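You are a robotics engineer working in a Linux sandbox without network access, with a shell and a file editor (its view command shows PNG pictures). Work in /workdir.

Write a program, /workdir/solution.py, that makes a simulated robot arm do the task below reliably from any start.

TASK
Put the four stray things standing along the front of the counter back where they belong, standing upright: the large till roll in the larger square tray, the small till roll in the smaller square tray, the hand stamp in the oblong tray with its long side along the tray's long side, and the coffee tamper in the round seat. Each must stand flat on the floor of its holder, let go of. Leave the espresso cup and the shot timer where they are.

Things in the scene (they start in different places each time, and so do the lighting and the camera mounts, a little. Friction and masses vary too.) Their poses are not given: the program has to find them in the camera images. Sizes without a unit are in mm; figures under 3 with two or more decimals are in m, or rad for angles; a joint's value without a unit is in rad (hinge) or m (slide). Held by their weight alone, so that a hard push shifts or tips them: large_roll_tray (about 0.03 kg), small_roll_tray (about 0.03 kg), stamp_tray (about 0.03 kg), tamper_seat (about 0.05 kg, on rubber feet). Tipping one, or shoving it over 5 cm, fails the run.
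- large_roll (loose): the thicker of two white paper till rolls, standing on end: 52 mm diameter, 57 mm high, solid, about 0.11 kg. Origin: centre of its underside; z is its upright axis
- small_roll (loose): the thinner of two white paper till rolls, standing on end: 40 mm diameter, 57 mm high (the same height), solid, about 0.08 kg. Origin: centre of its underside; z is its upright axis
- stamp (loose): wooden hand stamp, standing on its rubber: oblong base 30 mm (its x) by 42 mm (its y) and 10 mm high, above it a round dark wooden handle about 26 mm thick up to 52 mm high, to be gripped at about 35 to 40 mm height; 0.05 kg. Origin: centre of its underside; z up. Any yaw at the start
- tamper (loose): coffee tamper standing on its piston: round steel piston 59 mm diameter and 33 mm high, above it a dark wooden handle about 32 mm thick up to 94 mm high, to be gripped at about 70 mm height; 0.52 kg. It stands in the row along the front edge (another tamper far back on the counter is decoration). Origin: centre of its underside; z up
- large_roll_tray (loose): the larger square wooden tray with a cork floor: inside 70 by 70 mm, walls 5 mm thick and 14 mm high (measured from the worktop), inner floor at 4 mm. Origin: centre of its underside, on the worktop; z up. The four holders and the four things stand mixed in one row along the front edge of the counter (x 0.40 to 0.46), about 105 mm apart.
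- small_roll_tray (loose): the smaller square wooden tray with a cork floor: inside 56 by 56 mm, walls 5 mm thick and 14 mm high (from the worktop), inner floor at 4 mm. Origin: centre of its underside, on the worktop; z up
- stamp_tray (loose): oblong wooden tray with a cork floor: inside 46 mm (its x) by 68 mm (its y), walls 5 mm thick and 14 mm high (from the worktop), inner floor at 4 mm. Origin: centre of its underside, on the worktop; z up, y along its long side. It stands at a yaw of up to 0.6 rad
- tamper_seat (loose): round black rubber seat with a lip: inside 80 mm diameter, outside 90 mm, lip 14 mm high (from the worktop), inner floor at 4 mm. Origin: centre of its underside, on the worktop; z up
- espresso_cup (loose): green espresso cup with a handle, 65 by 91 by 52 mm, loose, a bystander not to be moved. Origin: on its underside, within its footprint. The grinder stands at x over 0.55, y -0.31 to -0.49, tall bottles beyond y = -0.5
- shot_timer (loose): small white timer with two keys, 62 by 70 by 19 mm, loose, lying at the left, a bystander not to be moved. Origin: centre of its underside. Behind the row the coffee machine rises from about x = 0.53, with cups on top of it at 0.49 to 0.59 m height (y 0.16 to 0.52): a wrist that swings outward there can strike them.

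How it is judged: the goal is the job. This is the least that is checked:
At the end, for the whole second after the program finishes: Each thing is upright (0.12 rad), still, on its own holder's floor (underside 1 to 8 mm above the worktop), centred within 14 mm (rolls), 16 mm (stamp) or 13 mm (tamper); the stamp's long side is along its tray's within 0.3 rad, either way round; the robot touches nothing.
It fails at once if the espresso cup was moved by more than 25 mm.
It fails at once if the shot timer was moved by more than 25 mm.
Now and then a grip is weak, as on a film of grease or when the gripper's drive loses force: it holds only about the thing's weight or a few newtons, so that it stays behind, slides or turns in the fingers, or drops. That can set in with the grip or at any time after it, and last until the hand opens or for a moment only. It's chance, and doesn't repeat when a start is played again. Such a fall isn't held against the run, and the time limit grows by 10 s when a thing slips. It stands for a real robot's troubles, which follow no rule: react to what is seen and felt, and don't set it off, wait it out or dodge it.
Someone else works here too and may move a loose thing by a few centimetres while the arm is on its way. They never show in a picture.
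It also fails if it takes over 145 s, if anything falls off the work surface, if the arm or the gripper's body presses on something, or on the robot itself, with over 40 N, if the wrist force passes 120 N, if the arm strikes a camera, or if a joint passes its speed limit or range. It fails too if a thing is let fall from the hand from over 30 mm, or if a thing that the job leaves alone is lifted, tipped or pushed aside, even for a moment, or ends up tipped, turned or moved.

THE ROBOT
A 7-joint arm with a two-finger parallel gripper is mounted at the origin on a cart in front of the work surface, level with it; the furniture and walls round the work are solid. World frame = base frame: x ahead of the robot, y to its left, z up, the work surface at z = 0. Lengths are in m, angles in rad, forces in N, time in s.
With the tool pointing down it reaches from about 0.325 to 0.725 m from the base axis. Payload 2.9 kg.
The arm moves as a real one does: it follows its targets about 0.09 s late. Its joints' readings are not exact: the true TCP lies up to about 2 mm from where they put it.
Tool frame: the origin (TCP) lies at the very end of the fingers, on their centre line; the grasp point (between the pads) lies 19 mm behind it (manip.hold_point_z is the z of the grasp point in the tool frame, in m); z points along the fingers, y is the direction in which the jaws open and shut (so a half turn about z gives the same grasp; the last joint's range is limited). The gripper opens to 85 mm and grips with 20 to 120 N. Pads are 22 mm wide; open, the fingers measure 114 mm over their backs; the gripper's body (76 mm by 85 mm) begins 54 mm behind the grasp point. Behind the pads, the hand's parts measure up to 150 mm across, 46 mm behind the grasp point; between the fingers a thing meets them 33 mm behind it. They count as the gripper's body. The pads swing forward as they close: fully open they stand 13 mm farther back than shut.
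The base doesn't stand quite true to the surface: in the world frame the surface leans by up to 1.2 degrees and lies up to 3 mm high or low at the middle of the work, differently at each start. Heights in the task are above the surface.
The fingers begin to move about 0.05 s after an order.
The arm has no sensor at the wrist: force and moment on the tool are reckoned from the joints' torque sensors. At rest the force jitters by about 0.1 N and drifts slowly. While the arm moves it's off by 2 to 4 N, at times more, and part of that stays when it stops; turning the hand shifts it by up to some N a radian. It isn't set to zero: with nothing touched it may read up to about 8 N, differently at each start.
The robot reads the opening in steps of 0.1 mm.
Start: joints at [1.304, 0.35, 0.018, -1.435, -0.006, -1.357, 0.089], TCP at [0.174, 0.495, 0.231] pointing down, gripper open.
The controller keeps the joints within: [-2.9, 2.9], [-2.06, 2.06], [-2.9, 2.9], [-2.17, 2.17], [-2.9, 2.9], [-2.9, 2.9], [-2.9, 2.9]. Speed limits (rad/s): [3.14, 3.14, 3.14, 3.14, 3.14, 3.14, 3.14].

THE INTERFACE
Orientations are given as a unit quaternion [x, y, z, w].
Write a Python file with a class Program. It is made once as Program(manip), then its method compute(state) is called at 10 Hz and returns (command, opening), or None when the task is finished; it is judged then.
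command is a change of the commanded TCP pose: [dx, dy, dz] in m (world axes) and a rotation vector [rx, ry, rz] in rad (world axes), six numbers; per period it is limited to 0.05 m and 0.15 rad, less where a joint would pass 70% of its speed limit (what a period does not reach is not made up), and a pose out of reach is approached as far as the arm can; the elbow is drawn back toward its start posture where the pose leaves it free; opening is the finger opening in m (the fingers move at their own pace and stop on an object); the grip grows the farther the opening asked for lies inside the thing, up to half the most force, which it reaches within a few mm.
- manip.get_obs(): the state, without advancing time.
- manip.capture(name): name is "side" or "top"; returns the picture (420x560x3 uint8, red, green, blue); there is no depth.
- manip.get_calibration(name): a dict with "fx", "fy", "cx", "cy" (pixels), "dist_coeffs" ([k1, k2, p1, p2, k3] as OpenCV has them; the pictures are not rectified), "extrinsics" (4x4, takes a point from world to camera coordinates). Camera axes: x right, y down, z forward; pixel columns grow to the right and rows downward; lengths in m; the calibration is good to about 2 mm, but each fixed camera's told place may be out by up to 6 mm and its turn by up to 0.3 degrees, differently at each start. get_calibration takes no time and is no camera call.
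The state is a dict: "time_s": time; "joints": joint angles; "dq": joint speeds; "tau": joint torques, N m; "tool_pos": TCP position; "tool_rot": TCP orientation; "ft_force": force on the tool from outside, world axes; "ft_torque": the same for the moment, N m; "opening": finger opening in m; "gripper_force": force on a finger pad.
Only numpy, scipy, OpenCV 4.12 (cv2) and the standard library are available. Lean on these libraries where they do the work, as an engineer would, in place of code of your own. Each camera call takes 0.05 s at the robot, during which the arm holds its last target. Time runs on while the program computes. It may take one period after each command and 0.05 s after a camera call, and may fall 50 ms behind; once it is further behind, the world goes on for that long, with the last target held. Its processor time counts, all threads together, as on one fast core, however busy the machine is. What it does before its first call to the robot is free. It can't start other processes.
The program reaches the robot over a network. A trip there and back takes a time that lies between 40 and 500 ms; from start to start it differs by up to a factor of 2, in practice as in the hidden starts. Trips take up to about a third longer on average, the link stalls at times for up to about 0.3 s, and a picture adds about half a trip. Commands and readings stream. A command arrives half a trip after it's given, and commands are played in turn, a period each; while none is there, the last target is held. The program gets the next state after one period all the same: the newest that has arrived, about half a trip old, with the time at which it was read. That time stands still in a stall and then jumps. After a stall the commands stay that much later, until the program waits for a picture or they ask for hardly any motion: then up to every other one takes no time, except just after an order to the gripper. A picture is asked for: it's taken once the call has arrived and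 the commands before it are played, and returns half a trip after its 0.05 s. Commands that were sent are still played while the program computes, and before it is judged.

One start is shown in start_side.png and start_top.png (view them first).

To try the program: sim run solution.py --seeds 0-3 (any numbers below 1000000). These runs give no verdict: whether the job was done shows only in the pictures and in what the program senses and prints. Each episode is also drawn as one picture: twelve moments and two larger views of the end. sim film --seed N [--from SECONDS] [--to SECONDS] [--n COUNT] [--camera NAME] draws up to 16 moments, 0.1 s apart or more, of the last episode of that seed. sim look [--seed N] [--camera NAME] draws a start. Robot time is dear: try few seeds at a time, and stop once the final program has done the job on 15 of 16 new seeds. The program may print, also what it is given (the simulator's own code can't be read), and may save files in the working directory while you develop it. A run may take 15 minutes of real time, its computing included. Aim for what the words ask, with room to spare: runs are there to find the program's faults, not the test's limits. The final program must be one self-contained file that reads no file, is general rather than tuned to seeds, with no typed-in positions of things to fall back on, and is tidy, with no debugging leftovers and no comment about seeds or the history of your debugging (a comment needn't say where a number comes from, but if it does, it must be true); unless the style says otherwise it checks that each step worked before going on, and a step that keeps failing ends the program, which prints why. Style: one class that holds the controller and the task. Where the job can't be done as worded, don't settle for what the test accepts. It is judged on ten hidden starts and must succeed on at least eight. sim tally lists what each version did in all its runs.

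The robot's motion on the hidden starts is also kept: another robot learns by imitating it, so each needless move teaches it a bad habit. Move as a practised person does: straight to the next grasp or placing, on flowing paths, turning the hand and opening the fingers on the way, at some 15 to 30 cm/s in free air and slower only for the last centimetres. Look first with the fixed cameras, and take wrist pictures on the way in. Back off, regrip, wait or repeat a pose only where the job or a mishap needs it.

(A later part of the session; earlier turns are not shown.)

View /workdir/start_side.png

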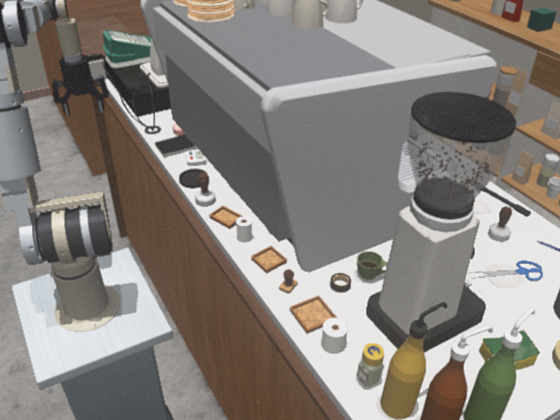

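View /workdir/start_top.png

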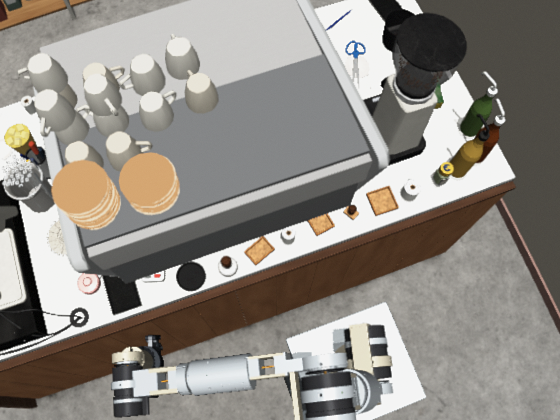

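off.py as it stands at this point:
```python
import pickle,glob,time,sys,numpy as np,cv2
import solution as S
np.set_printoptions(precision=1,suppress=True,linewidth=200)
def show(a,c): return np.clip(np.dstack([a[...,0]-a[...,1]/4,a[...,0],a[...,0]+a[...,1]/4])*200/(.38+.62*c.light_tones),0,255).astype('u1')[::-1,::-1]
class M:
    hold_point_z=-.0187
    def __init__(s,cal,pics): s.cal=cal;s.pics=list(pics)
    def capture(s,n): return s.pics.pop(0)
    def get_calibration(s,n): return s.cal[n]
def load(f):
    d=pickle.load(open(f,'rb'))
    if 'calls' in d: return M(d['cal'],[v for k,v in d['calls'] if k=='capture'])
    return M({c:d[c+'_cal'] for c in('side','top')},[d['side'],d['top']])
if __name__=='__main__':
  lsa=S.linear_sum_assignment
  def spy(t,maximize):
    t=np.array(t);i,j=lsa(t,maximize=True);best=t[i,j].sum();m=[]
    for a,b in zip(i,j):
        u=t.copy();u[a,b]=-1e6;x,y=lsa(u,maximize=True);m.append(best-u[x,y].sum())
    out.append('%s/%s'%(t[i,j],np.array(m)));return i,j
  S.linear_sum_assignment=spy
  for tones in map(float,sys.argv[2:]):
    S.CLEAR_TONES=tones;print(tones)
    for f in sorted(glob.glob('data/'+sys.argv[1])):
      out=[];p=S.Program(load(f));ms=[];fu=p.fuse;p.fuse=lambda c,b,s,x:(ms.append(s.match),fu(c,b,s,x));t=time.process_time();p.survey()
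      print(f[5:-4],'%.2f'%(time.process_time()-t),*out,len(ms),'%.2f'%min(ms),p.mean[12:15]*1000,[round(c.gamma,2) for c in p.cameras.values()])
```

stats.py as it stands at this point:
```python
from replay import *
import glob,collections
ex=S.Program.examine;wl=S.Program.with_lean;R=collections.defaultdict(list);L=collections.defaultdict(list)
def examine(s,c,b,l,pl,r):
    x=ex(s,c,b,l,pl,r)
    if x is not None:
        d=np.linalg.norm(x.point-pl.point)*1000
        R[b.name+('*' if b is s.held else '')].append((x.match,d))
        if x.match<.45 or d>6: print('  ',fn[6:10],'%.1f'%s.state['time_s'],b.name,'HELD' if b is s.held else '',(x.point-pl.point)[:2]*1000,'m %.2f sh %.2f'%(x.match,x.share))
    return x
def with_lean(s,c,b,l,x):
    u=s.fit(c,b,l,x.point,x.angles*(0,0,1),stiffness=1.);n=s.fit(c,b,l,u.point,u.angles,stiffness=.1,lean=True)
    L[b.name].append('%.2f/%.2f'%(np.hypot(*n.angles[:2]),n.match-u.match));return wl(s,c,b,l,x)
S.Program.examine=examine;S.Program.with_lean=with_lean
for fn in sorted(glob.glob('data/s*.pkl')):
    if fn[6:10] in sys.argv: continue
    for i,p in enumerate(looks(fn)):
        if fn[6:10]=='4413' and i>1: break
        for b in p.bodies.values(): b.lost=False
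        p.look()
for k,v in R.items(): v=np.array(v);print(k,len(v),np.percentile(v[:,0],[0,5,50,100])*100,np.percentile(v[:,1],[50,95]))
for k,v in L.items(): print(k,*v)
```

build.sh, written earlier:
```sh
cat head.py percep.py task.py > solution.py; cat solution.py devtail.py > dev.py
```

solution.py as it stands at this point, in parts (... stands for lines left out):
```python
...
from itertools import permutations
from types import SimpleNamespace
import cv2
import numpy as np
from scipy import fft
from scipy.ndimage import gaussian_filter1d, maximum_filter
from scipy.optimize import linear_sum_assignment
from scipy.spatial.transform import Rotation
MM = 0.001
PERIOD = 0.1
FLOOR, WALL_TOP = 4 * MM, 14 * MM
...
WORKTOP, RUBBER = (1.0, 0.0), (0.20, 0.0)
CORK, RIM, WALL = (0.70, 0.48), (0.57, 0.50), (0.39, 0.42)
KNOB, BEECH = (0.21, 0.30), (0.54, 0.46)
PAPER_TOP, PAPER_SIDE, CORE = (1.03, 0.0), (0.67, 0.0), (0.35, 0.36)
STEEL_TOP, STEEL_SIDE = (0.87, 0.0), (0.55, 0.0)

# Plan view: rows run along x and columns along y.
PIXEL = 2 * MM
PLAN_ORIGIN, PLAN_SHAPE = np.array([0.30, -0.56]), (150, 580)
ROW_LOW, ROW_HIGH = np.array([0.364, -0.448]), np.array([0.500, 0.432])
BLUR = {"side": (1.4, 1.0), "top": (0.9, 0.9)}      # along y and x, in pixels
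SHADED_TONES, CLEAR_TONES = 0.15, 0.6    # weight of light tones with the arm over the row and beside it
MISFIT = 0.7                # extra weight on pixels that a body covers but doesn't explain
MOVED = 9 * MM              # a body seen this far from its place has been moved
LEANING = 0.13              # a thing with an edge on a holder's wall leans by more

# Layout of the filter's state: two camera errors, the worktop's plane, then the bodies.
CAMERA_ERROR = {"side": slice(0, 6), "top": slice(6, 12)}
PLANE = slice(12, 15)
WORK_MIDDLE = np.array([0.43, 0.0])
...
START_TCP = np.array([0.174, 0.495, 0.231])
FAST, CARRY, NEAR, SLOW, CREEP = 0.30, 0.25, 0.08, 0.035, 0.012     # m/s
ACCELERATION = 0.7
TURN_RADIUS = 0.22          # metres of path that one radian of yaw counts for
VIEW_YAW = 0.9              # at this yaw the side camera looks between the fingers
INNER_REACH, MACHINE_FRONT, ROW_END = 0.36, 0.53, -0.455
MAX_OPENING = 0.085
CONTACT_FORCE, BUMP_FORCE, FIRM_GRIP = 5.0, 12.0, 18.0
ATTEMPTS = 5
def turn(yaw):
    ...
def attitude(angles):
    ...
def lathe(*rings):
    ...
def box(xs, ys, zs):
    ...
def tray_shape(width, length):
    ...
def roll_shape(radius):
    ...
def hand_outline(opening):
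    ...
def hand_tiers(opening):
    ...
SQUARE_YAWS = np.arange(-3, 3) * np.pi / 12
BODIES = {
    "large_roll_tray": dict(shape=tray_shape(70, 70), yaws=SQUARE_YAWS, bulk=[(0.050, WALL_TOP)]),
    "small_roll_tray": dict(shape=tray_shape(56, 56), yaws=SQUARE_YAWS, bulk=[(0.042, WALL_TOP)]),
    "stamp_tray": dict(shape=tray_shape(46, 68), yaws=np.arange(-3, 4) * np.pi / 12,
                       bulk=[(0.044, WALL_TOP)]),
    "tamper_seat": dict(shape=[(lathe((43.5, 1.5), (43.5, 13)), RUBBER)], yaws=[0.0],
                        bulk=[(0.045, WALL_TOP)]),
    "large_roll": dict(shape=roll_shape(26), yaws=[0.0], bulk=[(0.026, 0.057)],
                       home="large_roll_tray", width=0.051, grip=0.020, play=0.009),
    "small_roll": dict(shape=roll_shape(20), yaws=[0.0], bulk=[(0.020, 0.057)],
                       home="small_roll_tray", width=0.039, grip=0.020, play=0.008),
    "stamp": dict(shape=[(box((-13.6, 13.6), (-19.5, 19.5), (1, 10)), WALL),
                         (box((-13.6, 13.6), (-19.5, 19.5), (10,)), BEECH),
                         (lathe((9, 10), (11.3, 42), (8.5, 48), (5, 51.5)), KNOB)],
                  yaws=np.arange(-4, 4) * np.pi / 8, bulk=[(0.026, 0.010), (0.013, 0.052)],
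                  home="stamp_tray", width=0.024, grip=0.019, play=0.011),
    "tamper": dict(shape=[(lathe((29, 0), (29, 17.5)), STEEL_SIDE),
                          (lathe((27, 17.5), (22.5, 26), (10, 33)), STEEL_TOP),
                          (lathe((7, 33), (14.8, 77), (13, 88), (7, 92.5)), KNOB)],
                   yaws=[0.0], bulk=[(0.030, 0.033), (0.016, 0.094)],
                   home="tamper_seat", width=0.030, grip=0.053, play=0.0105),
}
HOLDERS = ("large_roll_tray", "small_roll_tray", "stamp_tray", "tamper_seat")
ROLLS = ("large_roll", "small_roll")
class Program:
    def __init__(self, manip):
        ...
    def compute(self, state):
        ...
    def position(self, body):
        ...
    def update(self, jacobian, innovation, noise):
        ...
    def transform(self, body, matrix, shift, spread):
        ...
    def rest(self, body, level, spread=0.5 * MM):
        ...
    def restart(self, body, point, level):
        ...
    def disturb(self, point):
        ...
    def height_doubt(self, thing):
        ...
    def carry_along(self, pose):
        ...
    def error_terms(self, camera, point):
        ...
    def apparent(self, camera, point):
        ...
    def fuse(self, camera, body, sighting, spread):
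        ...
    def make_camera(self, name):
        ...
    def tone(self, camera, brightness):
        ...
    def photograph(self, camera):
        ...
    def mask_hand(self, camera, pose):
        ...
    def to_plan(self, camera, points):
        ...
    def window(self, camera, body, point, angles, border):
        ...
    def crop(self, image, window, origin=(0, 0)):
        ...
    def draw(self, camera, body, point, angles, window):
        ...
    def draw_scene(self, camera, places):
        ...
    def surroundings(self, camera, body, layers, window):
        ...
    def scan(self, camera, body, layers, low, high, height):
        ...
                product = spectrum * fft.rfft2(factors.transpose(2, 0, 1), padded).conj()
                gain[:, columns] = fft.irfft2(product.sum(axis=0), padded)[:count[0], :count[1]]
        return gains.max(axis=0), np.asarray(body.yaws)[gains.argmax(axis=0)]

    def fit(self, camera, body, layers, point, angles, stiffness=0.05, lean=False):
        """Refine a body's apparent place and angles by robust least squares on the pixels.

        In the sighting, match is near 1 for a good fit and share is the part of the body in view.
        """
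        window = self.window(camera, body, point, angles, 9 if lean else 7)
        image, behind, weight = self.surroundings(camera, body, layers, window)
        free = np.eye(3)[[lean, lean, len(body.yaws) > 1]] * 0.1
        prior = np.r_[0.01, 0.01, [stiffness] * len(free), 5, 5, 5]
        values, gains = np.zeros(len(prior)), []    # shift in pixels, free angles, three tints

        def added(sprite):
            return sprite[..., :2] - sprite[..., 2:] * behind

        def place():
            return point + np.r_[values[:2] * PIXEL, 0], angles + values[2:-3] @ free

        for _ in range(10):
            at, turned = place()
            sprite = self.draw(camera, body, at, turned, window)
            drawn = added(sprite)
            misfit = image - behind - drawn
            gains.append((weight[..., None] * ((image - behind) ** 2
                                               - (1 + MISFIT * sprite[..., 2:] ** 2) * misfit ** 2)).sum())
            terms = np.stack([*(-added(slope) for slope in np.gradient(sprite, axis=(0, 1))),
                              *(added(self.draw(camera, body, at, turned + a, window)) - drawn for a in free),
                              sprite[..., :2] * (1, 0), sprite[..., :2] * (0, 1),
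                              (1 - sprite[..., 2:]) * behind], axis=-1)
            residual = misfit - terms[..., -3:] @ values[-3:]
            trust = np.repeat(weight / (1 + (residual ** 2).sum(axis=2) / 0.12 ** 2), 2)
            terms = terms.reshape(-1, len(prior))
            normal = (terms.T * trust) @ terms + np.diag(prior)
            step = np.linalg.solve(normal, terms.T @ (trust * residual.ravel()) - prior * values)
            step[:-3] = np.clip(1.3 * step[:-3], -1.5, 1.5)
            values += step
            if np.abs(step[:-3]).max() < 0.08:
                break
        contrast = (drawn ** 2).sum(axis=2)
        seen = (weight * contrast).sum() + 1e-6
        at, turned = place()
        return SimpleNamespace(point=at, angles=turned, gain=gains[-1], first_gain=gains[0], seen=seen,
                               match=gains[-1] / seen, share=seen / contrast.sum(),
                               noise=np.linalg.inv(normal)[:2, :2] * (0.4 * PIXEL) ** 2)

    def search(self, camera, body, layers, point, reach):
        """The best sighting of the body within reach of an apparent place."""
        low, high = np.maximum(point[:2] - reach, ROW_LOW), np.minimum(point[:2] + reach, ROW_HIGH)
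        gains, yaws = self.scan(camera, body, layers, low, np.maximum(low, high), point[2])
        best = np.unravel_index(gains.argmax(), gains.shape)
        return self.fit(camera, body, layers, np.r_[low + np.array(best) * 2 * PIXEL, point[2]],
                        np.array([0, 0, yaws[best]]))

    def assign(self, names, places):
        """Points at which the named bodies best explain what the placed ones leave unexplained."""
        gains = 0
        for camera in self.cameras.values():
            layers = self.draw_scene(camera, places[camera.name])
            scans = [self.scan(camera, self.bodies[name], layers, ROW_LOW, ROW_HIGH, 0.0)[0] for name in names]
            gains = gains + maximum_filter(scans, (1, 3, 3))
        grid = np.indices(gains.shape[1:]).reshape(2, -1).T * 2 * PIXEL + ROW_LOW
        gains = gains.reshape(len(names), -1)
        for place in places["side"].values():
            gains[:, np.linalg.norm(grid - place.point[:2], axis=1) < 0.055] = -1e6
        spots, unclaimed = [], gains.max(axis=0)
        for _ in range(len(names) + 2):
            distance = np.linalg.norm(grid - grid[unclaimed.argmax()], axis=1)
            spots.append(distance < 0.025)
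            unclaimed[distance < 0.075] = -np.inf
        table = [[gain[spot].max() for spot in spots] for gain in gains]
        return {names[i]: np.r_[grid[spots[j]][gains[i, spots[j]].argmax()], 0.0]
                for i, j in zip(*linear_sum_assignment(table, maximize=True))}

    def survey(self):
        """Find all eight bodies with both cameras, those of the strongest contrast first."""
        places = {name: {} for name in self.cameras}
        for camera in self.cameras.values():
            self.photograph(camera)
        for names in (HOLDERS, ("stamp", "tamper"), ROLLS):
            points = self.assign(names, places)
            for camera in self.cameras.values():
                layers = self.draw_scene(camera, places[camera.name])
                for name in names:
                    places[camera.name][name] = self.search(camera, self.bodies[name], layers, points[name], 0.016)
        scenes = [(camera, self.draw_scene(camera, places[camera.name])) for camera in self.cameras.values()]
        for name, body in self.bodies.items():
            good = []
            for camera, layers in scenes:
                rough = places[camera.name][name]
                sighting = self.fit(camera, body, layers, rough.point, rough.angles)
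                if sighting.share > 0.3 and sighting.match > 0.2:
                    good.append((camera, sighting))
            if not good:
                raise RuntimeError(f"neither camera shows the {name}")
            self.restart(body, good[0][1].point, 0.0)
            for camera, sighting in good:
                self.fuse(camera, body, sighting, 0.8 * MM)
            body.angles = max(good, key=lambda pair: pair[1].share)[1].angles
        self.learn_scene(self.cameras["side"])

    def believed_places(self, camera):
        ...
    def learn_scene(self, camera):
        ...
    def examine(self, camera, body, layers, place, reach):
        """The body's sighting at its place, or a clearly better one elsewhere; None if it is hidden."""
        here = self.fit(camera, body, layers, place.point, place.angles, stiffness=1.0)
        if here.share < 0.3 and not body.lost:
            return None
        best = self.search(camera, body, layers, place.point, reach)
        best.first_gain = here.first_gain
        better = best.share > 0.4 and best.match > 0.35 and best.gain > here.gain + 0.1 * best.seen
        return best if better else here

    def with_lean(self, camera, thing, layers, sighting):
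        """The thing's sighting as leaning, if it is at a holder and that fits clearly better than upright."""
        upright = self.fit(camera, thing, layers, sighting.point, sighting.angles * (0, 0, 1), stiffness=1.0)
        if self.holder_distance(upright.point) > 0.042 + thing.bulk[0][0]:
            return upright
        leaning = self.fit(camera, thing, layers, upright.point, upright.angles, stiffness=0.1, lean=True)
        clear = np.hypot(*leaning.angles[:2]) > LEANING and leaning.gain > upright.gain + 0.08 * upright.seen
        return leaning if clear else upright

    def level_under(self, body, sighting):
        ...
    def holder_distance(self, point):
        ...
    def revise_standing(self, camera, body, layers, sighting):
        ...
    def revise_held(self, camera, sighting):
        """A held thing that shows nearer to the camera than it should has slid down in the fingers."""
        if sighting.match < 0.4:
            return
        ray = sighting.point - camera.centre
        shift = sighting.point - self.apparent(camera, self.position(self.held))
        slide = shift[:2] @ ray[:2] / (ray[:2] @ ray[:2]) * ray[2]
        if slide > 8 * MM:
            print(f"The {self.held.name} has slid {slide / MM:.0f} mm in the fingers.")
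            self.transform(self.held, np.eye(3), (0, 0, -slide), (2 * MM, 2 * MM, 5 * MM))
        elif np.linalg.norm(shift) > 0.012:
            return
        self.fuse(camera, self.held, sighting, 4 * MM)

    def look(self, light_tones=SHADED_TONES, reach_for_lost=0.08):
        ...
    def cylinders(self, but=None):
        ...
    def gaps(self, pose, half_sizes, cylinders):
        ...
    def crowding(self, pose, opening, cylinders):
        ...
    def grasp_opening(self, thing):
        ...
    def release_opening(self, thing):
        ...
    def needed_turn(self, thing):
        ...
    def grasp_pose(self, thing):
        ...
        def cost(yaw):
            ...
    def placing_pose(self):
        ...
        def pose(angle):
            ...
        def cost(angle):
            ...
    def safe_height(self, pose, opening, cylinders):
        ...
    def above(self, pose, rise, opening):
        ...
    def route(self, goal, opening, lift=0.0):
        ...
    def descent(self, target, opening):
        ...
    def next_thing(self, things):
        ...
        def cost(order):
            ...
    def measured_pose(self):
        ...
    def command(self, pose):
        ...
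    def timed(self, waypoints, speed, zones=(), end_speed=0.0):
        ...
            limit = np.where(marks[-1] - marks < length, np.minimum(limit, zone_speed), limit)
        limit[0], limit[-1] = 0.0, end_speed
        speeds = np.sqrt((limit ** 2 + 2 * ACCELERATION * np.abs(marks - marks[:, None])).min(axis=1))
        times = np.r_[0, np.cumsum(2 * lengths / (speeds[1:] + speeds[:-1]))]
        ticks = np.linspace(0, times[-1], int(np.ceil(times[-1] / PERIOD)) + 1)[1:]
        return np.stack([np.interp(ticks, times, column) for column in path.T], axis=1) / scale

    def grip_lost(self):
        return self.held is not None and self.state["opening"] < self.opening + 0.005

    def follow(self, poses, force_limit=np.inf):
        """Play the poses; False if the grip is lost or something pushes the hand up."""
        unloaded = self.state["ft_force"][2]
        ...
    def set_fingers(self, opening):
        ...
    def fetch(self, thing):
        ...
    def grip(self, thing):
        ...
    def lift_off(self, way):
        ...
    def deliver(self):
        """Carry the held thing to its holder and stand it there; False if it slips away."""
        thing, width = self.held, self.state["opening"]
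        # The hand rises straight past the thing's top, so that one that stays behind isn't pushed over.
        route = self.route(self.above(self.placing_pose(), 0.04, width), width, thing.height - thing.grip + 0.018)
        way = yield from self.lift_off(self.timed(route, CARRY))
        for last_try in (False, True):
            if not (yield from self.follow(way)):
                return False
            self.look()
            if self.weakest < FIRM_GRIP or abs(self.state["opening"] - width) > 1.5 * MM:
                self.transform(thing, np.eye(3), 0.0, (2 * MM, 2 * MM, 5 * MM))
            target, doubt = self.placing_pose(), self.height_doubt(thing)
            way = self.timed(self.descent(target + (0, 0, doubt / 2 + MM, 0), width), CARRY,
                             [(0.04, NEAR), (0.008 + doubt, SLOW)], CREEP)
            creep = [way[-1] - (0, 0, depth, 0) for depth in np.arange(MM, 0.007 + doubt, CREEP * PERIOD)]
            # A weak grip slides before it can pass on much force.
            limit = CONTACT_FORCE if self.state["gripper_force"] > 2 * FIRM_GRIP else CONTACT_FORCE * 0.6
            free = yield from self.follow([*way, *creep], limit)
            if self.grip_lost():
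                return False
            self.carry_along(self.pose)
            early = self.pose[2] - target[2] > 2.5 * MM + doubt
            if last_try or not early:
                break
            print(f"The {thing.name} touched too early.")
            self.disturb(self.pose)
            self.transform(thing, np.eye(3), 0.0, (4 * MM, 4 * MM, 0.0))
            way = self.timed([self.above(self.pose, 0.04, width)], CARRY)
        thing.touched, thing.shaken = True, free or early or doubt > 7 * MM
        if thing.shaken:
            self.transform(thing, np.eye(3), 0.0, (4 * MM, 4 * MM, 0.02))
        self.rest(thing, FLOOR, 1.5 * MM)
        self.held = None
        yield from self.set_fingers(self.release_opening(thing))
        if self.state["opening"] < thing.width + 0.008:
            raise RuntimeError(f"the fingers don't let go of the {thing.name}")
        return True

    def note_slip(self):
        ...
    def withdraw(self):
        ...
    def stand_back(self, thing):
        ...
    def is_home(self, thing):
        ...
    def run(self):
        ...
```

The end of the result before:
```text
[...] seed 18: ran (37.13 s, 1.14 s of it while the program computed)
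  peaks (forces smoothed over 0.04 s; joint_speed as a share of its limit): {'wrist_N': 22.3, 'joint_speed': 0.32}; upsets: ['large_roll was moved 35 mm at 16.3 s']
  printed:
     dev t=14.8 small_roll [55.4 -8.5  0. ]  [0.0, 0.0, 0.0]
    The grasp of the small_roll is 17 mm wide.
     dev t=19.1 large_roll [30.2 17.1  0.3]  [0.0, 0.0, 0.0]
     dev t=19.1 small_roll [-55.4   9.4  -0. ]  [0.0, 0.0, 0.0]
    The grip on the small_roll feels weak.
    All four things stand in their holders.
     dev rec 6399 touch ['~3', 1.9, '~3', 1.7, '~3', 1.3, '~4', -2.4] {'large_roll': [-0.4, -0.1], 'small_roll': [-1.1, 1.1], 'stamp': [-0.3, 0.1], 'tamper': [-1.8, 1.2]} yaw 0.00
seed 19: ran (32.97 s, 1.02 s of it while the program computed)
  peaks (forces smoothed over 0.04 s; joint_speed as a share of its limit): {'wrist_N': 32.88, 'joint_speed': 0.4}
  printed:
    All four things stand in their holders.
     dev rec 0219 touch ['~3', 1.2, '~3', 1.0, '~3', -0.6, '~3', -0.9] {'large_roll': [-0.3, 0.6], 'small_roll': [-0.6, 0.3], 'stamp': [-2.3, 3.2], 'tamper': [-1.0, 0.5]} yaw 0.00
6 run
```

```bash
cd /workdir; python3 replay.py 6399 n 10 20 | grep -e look -e roll\ ; python3 - <<'E'
import pickle,numpy as np
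np.set_printoptions(precision=0,suppress=True)
for k in ('0529','0219'):
  L=pickle.load(open('data/s%s.pkl'%k,'rb'))['log'];i=np.argmax([np.linalg.norm(s['ft_force']) for s,*_ in L]);print(k)
  for st,p,o,h in L[i-10:i+5]: print('  %.2f'%st['time_s'],'cmd',p[:3]*1000,round(o*1000),'meas',st['tool_pos']*1000,'op %.1f gf %.1f'%(st['opening']*1000,st['gripper_force']),st['ft_force'],h)
E
```

View /workdir/a.png

```text
look 11.4 [ 448.8  -59.6   62.8 1079.1]
         large_roll [-0.1  0.1] m 0.82 sh 1.00 g 4/4 ang [0.0, 0.0, 0.0] 
         small_roll [0.1 0.8] m 0.89 sh 1.00 g 3/3 ang [0.0, 0.0, 0.0] 
look 14.6 [ 448.9 -166.5   85.5  800. ]
         large_roll [-0.1  0.2] m 0.84 sh 1.00 g 4/4 ang [0.0, 0.0, 0.0] 
         small_roll [55.7 -8.2] m 1.80 sh 0.44 g 3/2 ang [0.0, 0.0, 0.0] 
         small_roll [-0.2 -0.1] m 1.80 sh 0.43 g 3/3 ang [0.0, 0.0, 0.0] 
   lean small_roll [0.02, 0.01, 0.0] m 1.79 -> 1.80
look 18.8 [ 504.3 -174.9  100.5    0. ]
         large_roll [30.5 17.3] m 0.87 sh 1.00 g 4/-7 ang [0.0, 0.0, 0.0] 
         small_roll [-55.3   9.3] m 0.92 sh 1.00 g 3/1 ang [0.0, 0.0, 0.0] touched
         large_roll [-0.1 -0.1] m 0.88 sh 1.00 g 4/4 ang [0.0, 0.0, 0.0] 
         small_roll [ 0.  -0.1] m 0.91 sh 1.00 g 3/3 ang [0.0, 0.0, 0.0] touched
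   lean large_roll [-0.0, 0.04, 0.0] m 0.88 -> 0.90
   lean small_roll [-0.01, 0.08, 0.0] m 0.91 -> 0.92
0529
  7.37 cmd [446. -53.  23.] 29 meas [447. -53.  36.] op 50.7 gf 62.8 [-0. -0.  0.] large_roll
  7.47 cmd [446. -53.  21.] 29 meas [447. -53.  31.] op 50.7 gf 62.8 [-0. -1.  1.] large_roll
  7.58 cmd [446. -53.  20.] 29 meas [447. -52.  28.] op 50.7 gf 62.8 [-0. -0.  1.] large_roll
  7.67 cmd [446. -53.  19.] 29 meas [446. -52.  25.] op 50.7 gf 62.8 [-0. -0.  1.] large_roll
  7.78 cmd [446. -53.  18.] 29 meas [446. -52.  24.] op 50.7 gf 62.8 [-0. -0.  0.] large_roll
  7.88 cmd [446. -53.  17.] 29 meas [446. -52.  23.] op 50.7 gf 62.8 [ 0. -1.  1.] large_roll
  7.97 cmd [446. -53.  23.] 29 meas [446. -52.  23.] op 50.7 gf 63.5 [-1.  1. 12.] large_roll
  8.07 cmd [446. -53.  23.] 75 meas [446. -52.  23.] op 50.7 gf 64.7 [-3.  2. 23.] None
  8.18 cmd [446. -53.  23.] 75 meas [446. -52.  22.] op 50.7 gf 65.6 [-6.  3. 34.] None
  8.28 cmd [446. -53.  23.] 75 meas [447. -52.  22.] op 50.7 gf 66.3 [-9.  4. 44.] None
  8.38 cmd [446. -53.  23.] 75 meas [446. -52.  22.] op 50.7 gf 66.8 [-10.   4.  46.] None
  8.47 cmd [446. -53.  23.] 75 meas [447. -52.  22.] op 54.3 gf 0.0 [ 1. -0.  1.] None
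  8.57 cmd [446. -53.  23.] 75 meas [446. -52.  21.] op 69.7 gf 0.0 [ 1. -0.  1.] None
  8.65 cmd [446. -53.  27.] 75 meas [446. -52.  21.] op 75.0 gf 0.0 [ 0. -0.  1.] None
  8.68 cmd [446. -53.  36.] 75 meas [446. -52.  21.] op 75.0 gf 0.0 [-0. -0.  1.] None
0219
  14.38 cmd [ 451. -264.   24.] 2 meas [ 452. -263.   35.] op 23.7 gf 58.7 [-0. -2.  3.] stamp
  14.49 cmd [ 451. -264.   22.] 2 meas [ 452. -264.   30.] op 23.7 gf 58.7 [-0. -2.  2.] stamp
  14.59 cmd [ 451. -264.   21.] 2 meas [ 452. -264.   27.] op 23.7 gf 58.7 [-0. -3.  1.] stamp
  14.67 cmd [ 451. -264.   19.] 2 meas [ 451. -264.   25.] op 23.7 gf 58.7 [-1. -3.  1.] stamp
  14.78 cmd [ 451. -264.   18.] 2 meas [ 451. -263.   22.] op 23.7 gf 58.7 [-1. -3.  1.] stamp
  14.79 cmd [ 451. -264.   17.] 2 meas [ 451. -263.   22.] op 23.7 gf 58.7 [-1. -3.  1.] stamp
  14.99 cmd [ 451. -264.   16.] 2 meas [ 451. -264.   20.] op 23.7 gf 59.1 [-1. -2.  5.] stamp
  15.09 cmd [ 451. -264.   20.] 2 meas [ 451. -264.   20.] op 23.7 gf 59.6 [-1. -2. 11.] stamp
  15.19 cmd [ 451. -264.   20.] 48 meas [ 451. -264.   19.] op 23.7 gf 60.6 [-2. -0. 23.] None
  15.28 cmd [ 451. -264.   20.] 48 meas [ 451. -264.   19.] op 23.7 gf 61.5 [-4.  2. 35.] None
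  15.30 cmd [ 451. -264.   20.] 48 meas [ 451. -264.   19.] op 23.7 gf 61.7 [-4.  2. 37.] None
  15.30 cmd [ 451. -264.   20.] 48 meas [ 451. -264.   19.] op 23.7 gf 61.7 [-4.  2. 37.] None
  15.59 cmd [ 451. -264.   24.] 48 meas [ 450. -263.   17.] op 47.3 gf 0.0 [-0. -3.  2.] None
  15.68 cmd [ 451. -264.   34.] 48 meas [ 450. -263.   18.] op 48.0 gf 0.0 [-1. -3.  2.] None
  15.79 cmd [ 451. -264.   50.] 48 meas [ 451. -263.   19.] op 48.0 gf 0.0 [-1. -3.  1.] None
```

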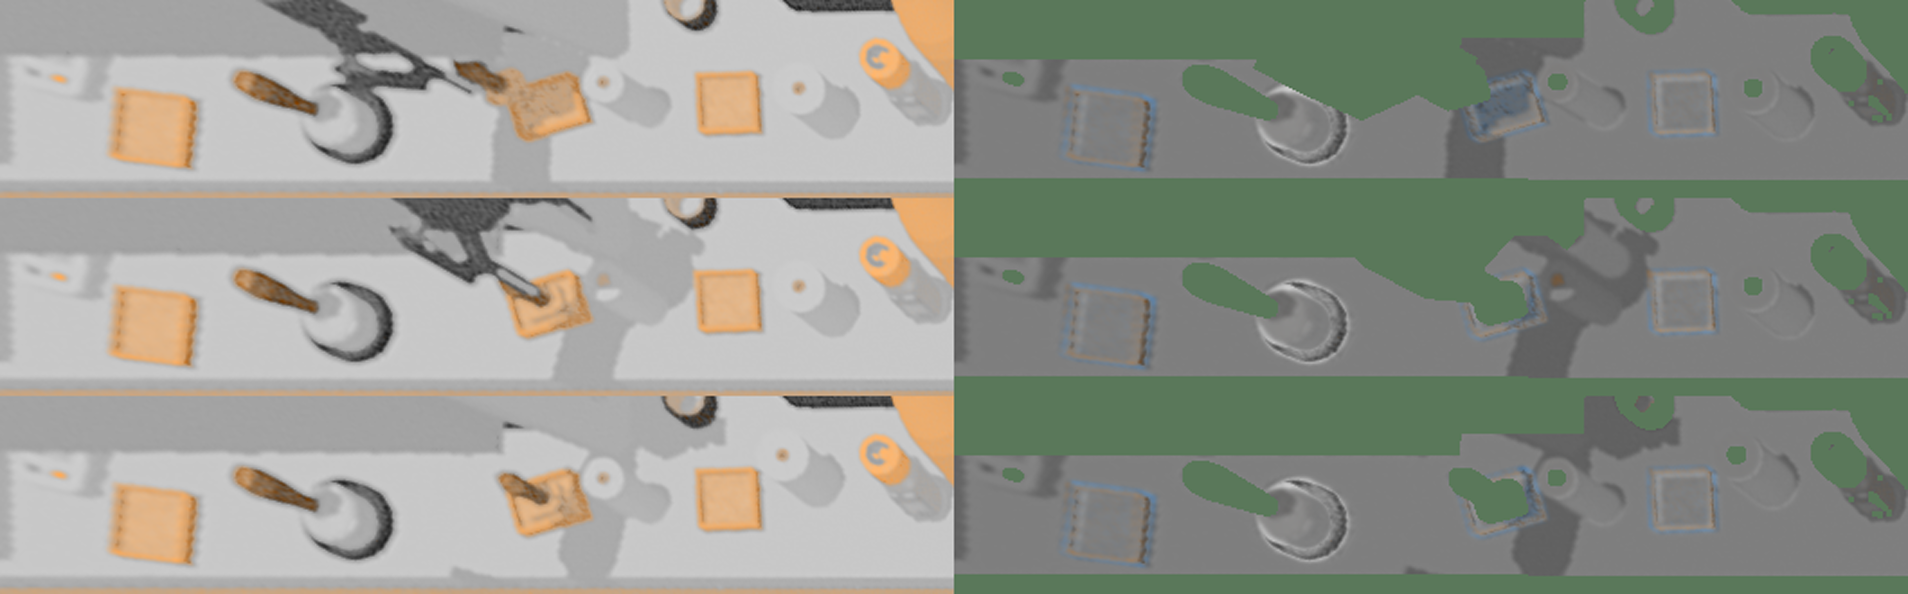

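```bash
cd /workdir; python3 - <<'E'
import pickle,numpy as np
from off import *
for k,t in [('1817',6.0),('8754',5.1),('5458',6.2),('2095',2.2),('3040',8.3),('6399',16.3)]:
    fn='data/s%s.pkl'%k;p=S.Program(load(fn));p.survey();P=p.position(p.bodies['large_roll']);L=pickle.load(open(fn,'rb'))['log']
    T=np.array([s['time_s'] for s,*_ in L]);D=np.array([np.linalg.norm(s['tool_pos']-P) for s,*_ in L])
    print(k,np.interp(t+np.array([-1.5,-1,-.5,-.2,0,.2,.5,1]),T,D)*1000)
s=open('solution.py').read()
def rep(a,b):
    global s
    assert s.count(a)==1,a
    s=s.replace(a,b)
rep("= 0.15, 0.6 ","= 0.1, 0.6  ")
a=s.index("    def search(");b=s.index("    def assign(")
s=s[:a]+'''    def search(self, camera, body, layers, point, reach, candidates=1):
        """The best sighting of the body within reach of an apparent place."""
        low, high = np.maximum(point[:2] - reach, ROW_LOW), np.minimum(point[:2] + reach, ROW_HIGH)
        gains, yaws = self.scan(camera, body, layers, low, np.maximum(low, high), point[2])
        peaks = np.argwhere(gains == maximum_filter(gains, 7))
        peaks = peaks[np.argsort(-gains[tuple(peaks.T)])[:candidates]]
        sightings = [self.fit(camera, body, layers, np.r_[low + peak * 2 * PIXEL, point[2]],
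                              np.array([0, 0, yaws[tuple(peak)]])) for peak in peaks]
        return max(sightings, key=lambda sighting: sighting.score)

'''+s[b:]
rep('''        In the sighting, match is near 1 for a good fit and share is the part of the body in view.
''','''        In the sighting, match is near 1 for a good fit and share is the part of the body in view.
        Score is their product, without credit for being darker than drawn, as a shadow may be.
''')
rep('''        at, turned = place()
        return SimpleNamespace(point=at, angles=turned, gain=gains[-1], first_gain=gains[0], seen=seen,
                               match=gains[-1] / seen, share=seen / contrast.sum(),
''','''        match, share = gains[-1] / seen, seen / (contrast.sum() + 1e-6)
        at, turned = place()
        return SimpleNamespace(point=at, angles=turned, gain=gains[-1], first_gain=gains[0],
                               match=match, share=share, score=min(match, 1.0) * share,
''')
rep("leaning.gain > upright.gain + 0.08 * upright.seen","leaning.gain > upright.gain + 0.08 * abs(upright.gain)")
rep('''        best = self.search(camera, body, layers, place.point, reach)
        best.first_gain = here.first_gain
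        better = best.share > 0.4 and best.match > 0.35 and best.gain > here.gain + 0.1 * best.seen
        return best if better else here''','''        if here.match > 0.7 and not body.lost:
            return here
        best = self.search(camera, body, layers, place.point, reach, candidates=3)
        best.first_gain = here.first_gain
        return best if best.share > 0.4 and best.match > 0.35 and best.score > here.score + 0.1 else here''')
rep('''            creep = [way[-1] - (0, 0, depth, 0) for depth in np.arange(MM, 0.007 + doubt, CREEP * PERIOD)]
''','')
rep("self.follow([*way, *creep], limit)","self.follow([*way, *self.creep(target, doubt)], limit)")
rep('''    def grip_lost(''','''    def creep(self, target, doubt):
        """Poses that feel for the floor, halting just under the target until the force can be read."""
        step = CREEP * PERIOD
        depths = [*np.arange(-doubt / 2, 2 * MM, step), *[2 * MM] * 4, *np.arange(3 * MM, 4 * MM + doubt, step)]
        return [target - (0, 0, depth, 0) for depth in [*depths, *depths[-1:] * 3]]

    def grip_lost(''')
open('solution.py','w').write(s)
E
sh build.sh; OMP_NUM_THREADS=1 python3 stats.py  | cut -c1-200 | grep -v HELD;  OMP_NUM_THREADS=1 python3 off.py 's*' 1
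```

```text
1817 [426.5 426.2 406.8 341.5 299.3 256.6 196.1 147.3]
8754 [223.3 222.8 221.6 224.2 200.4 161.2 118.1 123.4]
5458 [224.3 224.  229.3 216.5 190.6 163.7 137.  130.9]
2095 [568.7 518.1 384.7 308.7 261.4 219.6 178.2 192.7]
3040 [314.7 314.9 323.2 303.8 271.8 243.2 227.7 222.7]
6399 [223.5 220.9 223.2 223.3 216.9 211.  204.9 203.4]
   1817 6.7 large_roll  [-12.6  22.4] m 1.06 sh 1.00
   2095 3.7 large_roll  [-16.3 -26. ] m 1.04 sh 0.99
   2095 13.2 small_roll  [ -3.8 -57.8] m 0.62 sh 1.00
   3040 8.7 large_roll  [19.8 -3.4] m 0.77 sh 1.00
   3040 23.0 stamp  [-1.7 -0.8] m 0.41 sh 0.48
   3040 27.7 stamp  [-1.1  0. ] m 0.35 sh 1.00
   3040 30.3 stamp  [-1.   0.1] m 0.32 sh 1.00
The stamp has slid 20 mm in the fingers.
   4563 15.2 tamper  [1.6 1.8] m 0.33 sh 1.00
   4563 19.1 tamper  [0.3 0.8] m 0.43 sh 1.00
   4563 22.0 tamper  [1.1 0.5] m 0.32 sh 1.00
   4563 25.0 tamper  [1.1 0.5] m 0.30 sh 1.00
   4563 28.8 tamper  [1.3 0.5] m 0.30 sh 1.00
   4563 31.4 tamper  [1.2 0.4] m 0.29 sh 1.00
   5458 6.8 large_roll  [-18.3 -10.7] m 0.66 sh 1.00
   6399 19.1 large_roll  [30.4 17.5] m 0.86 sh 1.00
   7271 18.1 large_roll  [10.9 -7.6] m -1.44 sh 1.00
   8754 7.1 large_roll  [ 8.9 12.6] m 0.60 sh 1.00
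   8754 21.4 stamp_tray  [-0.5 -1.4] m 0.38 sh 0.87
large_roll_tray 123 [ 47.5  63.   98.1 112.1] [0.8 1.7]
small_roll_tray 123 [ 45.4  72.5  97.  113.1] [0.6 1.3]
stamp_tray 122 [ 37.7  75.5  97.7 114.5] [0.6 1.6]
tamper_seat 108 [ 63.4  77.4  87.5 145.2] [0.7 2. ]
large_roll 113 [-144.2   60.6   99.2  112. ] [ 0.8 14.2]
small_roll 105 [ 58.8  64.3 100.  110. ] [1.  2.4]
stamp 104 [ 31.6  61.   86.8 118.8] [0.6 3.1]
tamper 100 [ 29.   42.3  85.4 100.5] [0.8 2.5]
tamper* 14 [ 43.7  64.8  86.5 120. ] [4.4 7. ]
small_roll* 12 [ 89.1  94.7 103.8 107.3] [3.5 6.4]
large_roll* 13 [ 97.7  97.8 102.1 103.7] [3.4 7. ]
stamp* 10 [30.  30.  72.5 92.1] [ 3.9 20.1]
large_roll 0.10/-0.02 0.16/-0.01 0.00/0.01 0.05/0.04 0.13/-0.00 0.09/0.04 0.02/0.01 0.12/-0.00 0.07/0.05 0.29/0.00
tamper 0.11/0.04 0.11/0.02 0.08/-0.04 0.02/0.00
stamp 0.11/0.19 0.04/-0.02 0.07/0.01
small_roll 0.06/0.01 0.08/0.05 0.10/-0.03 0.06/-0.01 0.06/-0.01
1.0
s0219 0.31 [322.1 214.2 215.  498.6]/[190.2 111.  111.  697.2] [111.3  88.7]/[ 97.6 105.5] [30.8 17.3]/[21.6 21.6] 16 0.58 [-0.5  0.  12.8] [0.96, 0.98]
s0529 0.28 [252.1 172.5 178.1 430.1]/[166.6  84.8  84.8 498.1] [80.  83.2]/[61.6 80.1] [69.2 47.5]/[38.8 38.8] 16 0.87 [-0.6 -1.6 14.4] [0.89, 1.02]
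s1817 0.28 [325.5 189.4 132.4 482.7]/[164.5 100.5  58.9 564.8] [105.  115.9]/[ 70.9 123.4] [42.6 62.1]/[32.7 32.7] 16 0.90 [-0.4  1.  -3.6] [0.99, 0.83]
s2095 0.28 [279.  206.2 249.1 507.1]/[114.8 104.6 104.6 599.4] [121.1 112.4]/[ 73.1 121. ] [53.2 31.2]/[28.5 28.5] 16 0.90 [-0.  -0.4  6.4] [0.97, 1.05]
s3040 0.27 [269.8 178.5 174.5 480.8]/[158.1 100.8 100.8 601.2] [98.7 95.6]/[109.3  99. ] [46.  35.8]/[28.8 28.8] 16 0.80 [  0.3  -0.3 -10.3] [0.85, 0.78]
s4334 0.28 [230.4 185.4 178.2 488.8]/[148.3  91.1  91.1 627.4] [95.6 51.4]/[87.8 58.7] [14.6 13. ]/[19.1 13.9] 16 0.20 [-0.6  0.9 -6.8] [0.96, 0.78]
s4413 0.28 [141.  196.5 250.6 521.3]/[ 74.3  74.3  97.7 606.8] [117. 102.]/[ 74.7 110.7] [69.5 17. ]/[34.9 15.9] 16 0.47 [ 0.3 -0.8 12.3] [1.64, 0.88]
s4563 0.29 [283.4 161.4 182.4 484.2]/[201.2 116.  116.  587.9] [ 93.3 122. ]/[ 69.1 125.7] [55.7 41.7]/[32.1 32.1] 16 0.68 [-0.1  0.9 15.7] [0.95, 0.72]
s5458 0.29 [236.1 190.  173.7 495.2]/[187.6 121.2 121.2 502.3] [95.3 71.4]/[103.4  72.8] [47. 40.]/[26.9 26.9] 16 0.61 [ 0.2  0.2 -2.9] [1.13, 0.82]
s5631 0.27 [288.  123.1 161.8 520.7]/[169.6  65.8  65.8 389.3] [ 95.1 138.9]/[ 39.4 134.6] [73.4 32.7]/[38.6 32.7] 16 0.94 [-0.6  0.2 12.9] [0.95, 0.97]
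s6399 0.28 [285.  193.1 189.5 495.5]/[153.5 104.1 104.1 511.4] [97.8 93.4]/[126.9 103.3] [32. 25.]/[25.6 25.6] 16 0.83 [ 0.   0.9 10.8] [0.91, 0.79]
s7271 0.28 [171.6 133.6 159.9 392.5]/[150.1 100.1 100.1 428.4] [91.9 94.4]/[93.3 95.4] [43.2 43.3]/[31.8 31.8] 16 0.45 [ 0.1  0.8 -9.8] [0.86, 0.77]
s7654 0.28 [322.9 205.4 285.1 517. ]/[158.2  58.   58.  599.8] [121.6 111.1]/[ 86.6 112. ] [64.4 19.3]/[25.1 18.7] 16 0.87 [ 0.1  3.1 -4.5] [1.55, 0.76]
s8754 0.28 [271.7 226.2 229.8 477.7]/[177.3 135.3 135.3 491.7] [110.9 127.4]/[118.8 127.7] [53.8 61.7]/[41.9 41.9] 16 0.74 [-0.4 -0.3 -2.9] [1.37, 0.81]
```

```bash
cd /workdir; python3 - <<'E'
s=open('solution.py').read()
def rep(a,b):
    global s
    assert s.count(a)==1,a
    s=s.replace(a,b)
rep("sighting.share > 0.3 and sighting.match > 0.2:","sighting.share > 0.3 and sighting.match > 0:")
rep("        if sighting.match < 0.4:\n            return\n        ray","        if sighting.match < (0.4 if self.weakest < FIRM_GRIP else 0.7):\n            return\n        ray")
rep("(0, 0, -slide), (2 * MM, 2 * MM, 5 * MM))\n","(0, 0, -slide), (2 * MM, 2 * MM, slide / 2))\n            return\n")
rep('''            return
        elif np.linalg.norm(shift) > 0.012:
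            return
        self.fuse(camera, self.held, sighting, 4 * MM)''','''        elif np.linalg.norm(shift) < 0.012:
            self.fuse(camera, self.held, sighting, 4 * MM)''')
open('solution.py','w').write(s)
E
sh build.sh; cat dev.py > rim.py; cat >> rim.py <<'E'
_D = Program
class Program(_D):
    def placing_pose(s):
        p = super().placing_pose(); t = s.held
        if t.tries == 1:
            key = int(abs(s.rec['cal']['side']['extrinsics'][0][3]) * 1e7); a = (key % 7) + 2.1 * s.things.index(t)
            p = p + np.r_[np.cos(a), np.sin(a), 0, 0] * (0.017 + 0.01 * ((key + s.things.index(t)) % 3))
        return p
E
sim run rim.py --seeds 20-22 | grep -v drawn
```

```text
seed 20: ran (1.87 s, 0.3 s of it while the program computed)
  peaks (forces smoothed over 0.04 s; joint_speed as a share of its limit): {'wrist_N': 0.46, 'joint_speed': 0.0}
  printed:
    Stopped: neither camera shows the large_roll.
     dev rec 7310 touch [] {'large_roll': [-422.4, -138.8], 'small_roll': [-421.2, -355.6], 'stamp': [-445.5, 281.3], 'tamper': [-448.6, 65.1]} yaw -0.28
seed 21: ran (34.53 s, 0.68 s of it while the program computed)
  peaks (forces smoothed over 0.04 s; joint_speed as a share of its limit): {'wrist_N': 39.31, 'joint_speed': 0.4}
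  printed:
    The tamper touched too early.
     dev t=11.0 tamper [-9.3 -1.4  4.9]  [-0.11, 0.1, -0.02]
     dev t=21.5 tamper [10.2 -1.8 -0.1]  [0.0, 0.0, -0.03]
    The large_roll touched too early.
     dev t=25.6 large_roll [-6.3  9.9 -0.1]  [0.0, 0.0, -0.01]
    Traceback (most recent call last):
      File "/workdir/rim.py", line 980, in compute
        try: r = super().compute(st)
                 ~~~~~~~~~~~~~~~^^^^
      File "/workdir/rim.py", line 170, in compute
        return next(self.steps, None)
      File "/workdir/rim.py", line 937, in run
        if not (yield from self.deliver()):
                ^^^^^^^^^^^^^^^^^^^^^^^^^
      File "/workdir/rim.py", line 863, in deliver
        route = self.route(self.above(self.placing_pose(), 0.04, width), width, thing.height - thing.grip + 0.018)
                                      ~~~~~~~~~~~~~~~~~^^
      File "/workdir/rim.py", line 995, in placing_pose
        key = int(abs(s.rec['cal']['side']['extrinsics'][0][3]) * 1e7); a = (key % 7) + 2.1 * s.things.index(t)
                                                                                              ~~~~~~~~~~~~~~^^^
    ValueError: The truth value of an array with more than one element is ambiguous. Use a.any() or a.all()
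    
     dev rec 6075 touch ['~3', '~3', 10.2, '~8', 5.2, '~3', '~3', 9.7, '~3', 0.8] {'large_roll': [-0.7, 0.6], 'small_roll': [10.4, -744.6], 'stamp': [-40.3, 527.6], 'tamper': [9.8, -1.8]} yaw -0.07
seed 22: ran (5.37 s, 0.35 s of it while the program computed)
  peaks (forces smoothed over 0.04 s; joint_speed as a share of its limit): {'wrist_N': 10.43, 'joint_speed': 0.2}
  printed:
    Traceback (most recent call last):
      File "/workdir/rim.py", line 980, in compute
        try: r = super().compute(st)
                 ~~~~~~~~~~~~~~~^^^^
      File "/workdir/rim.py", line 170, in compute
        return next(self.steps, None)
      File "/workdir/rim.py", line 937, in run
        if not (yield from self.deliver()):
                ^^^^^^^^^^^^^^^^^^^^^^^^^
      File "/workdir/rim.py", line 863, in deliver
        route = self.route(self.above(self.placing_pose(), 0.04, width), width, thing.height - thing.grip + 0.018)
                                      ~~~~~~~~~~~~~~~~~^^
      File "/workdir/rim.py", line 995, in placing_pose
        key = int(abs(s.rec['cal']['side']['extrinsics'][0][3]) * 1e7); a = (key % 7) + 2.1 * s.things.index(t)
                                                                                              ~~~~~~~~~~~~~~^^^
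    ValueError: The truth value of an array with more than one element is ambiguous. Use a.any() or a.all()
    
     dev rec 3763 touch [] {'large_roll': [-9.8, 312.3], 'small_roll': [-8.4, -105.6], 'stamp': [0.8, -315.3], 'tamper': [18.5, -324.5]} yaw -0.61
3 run
```

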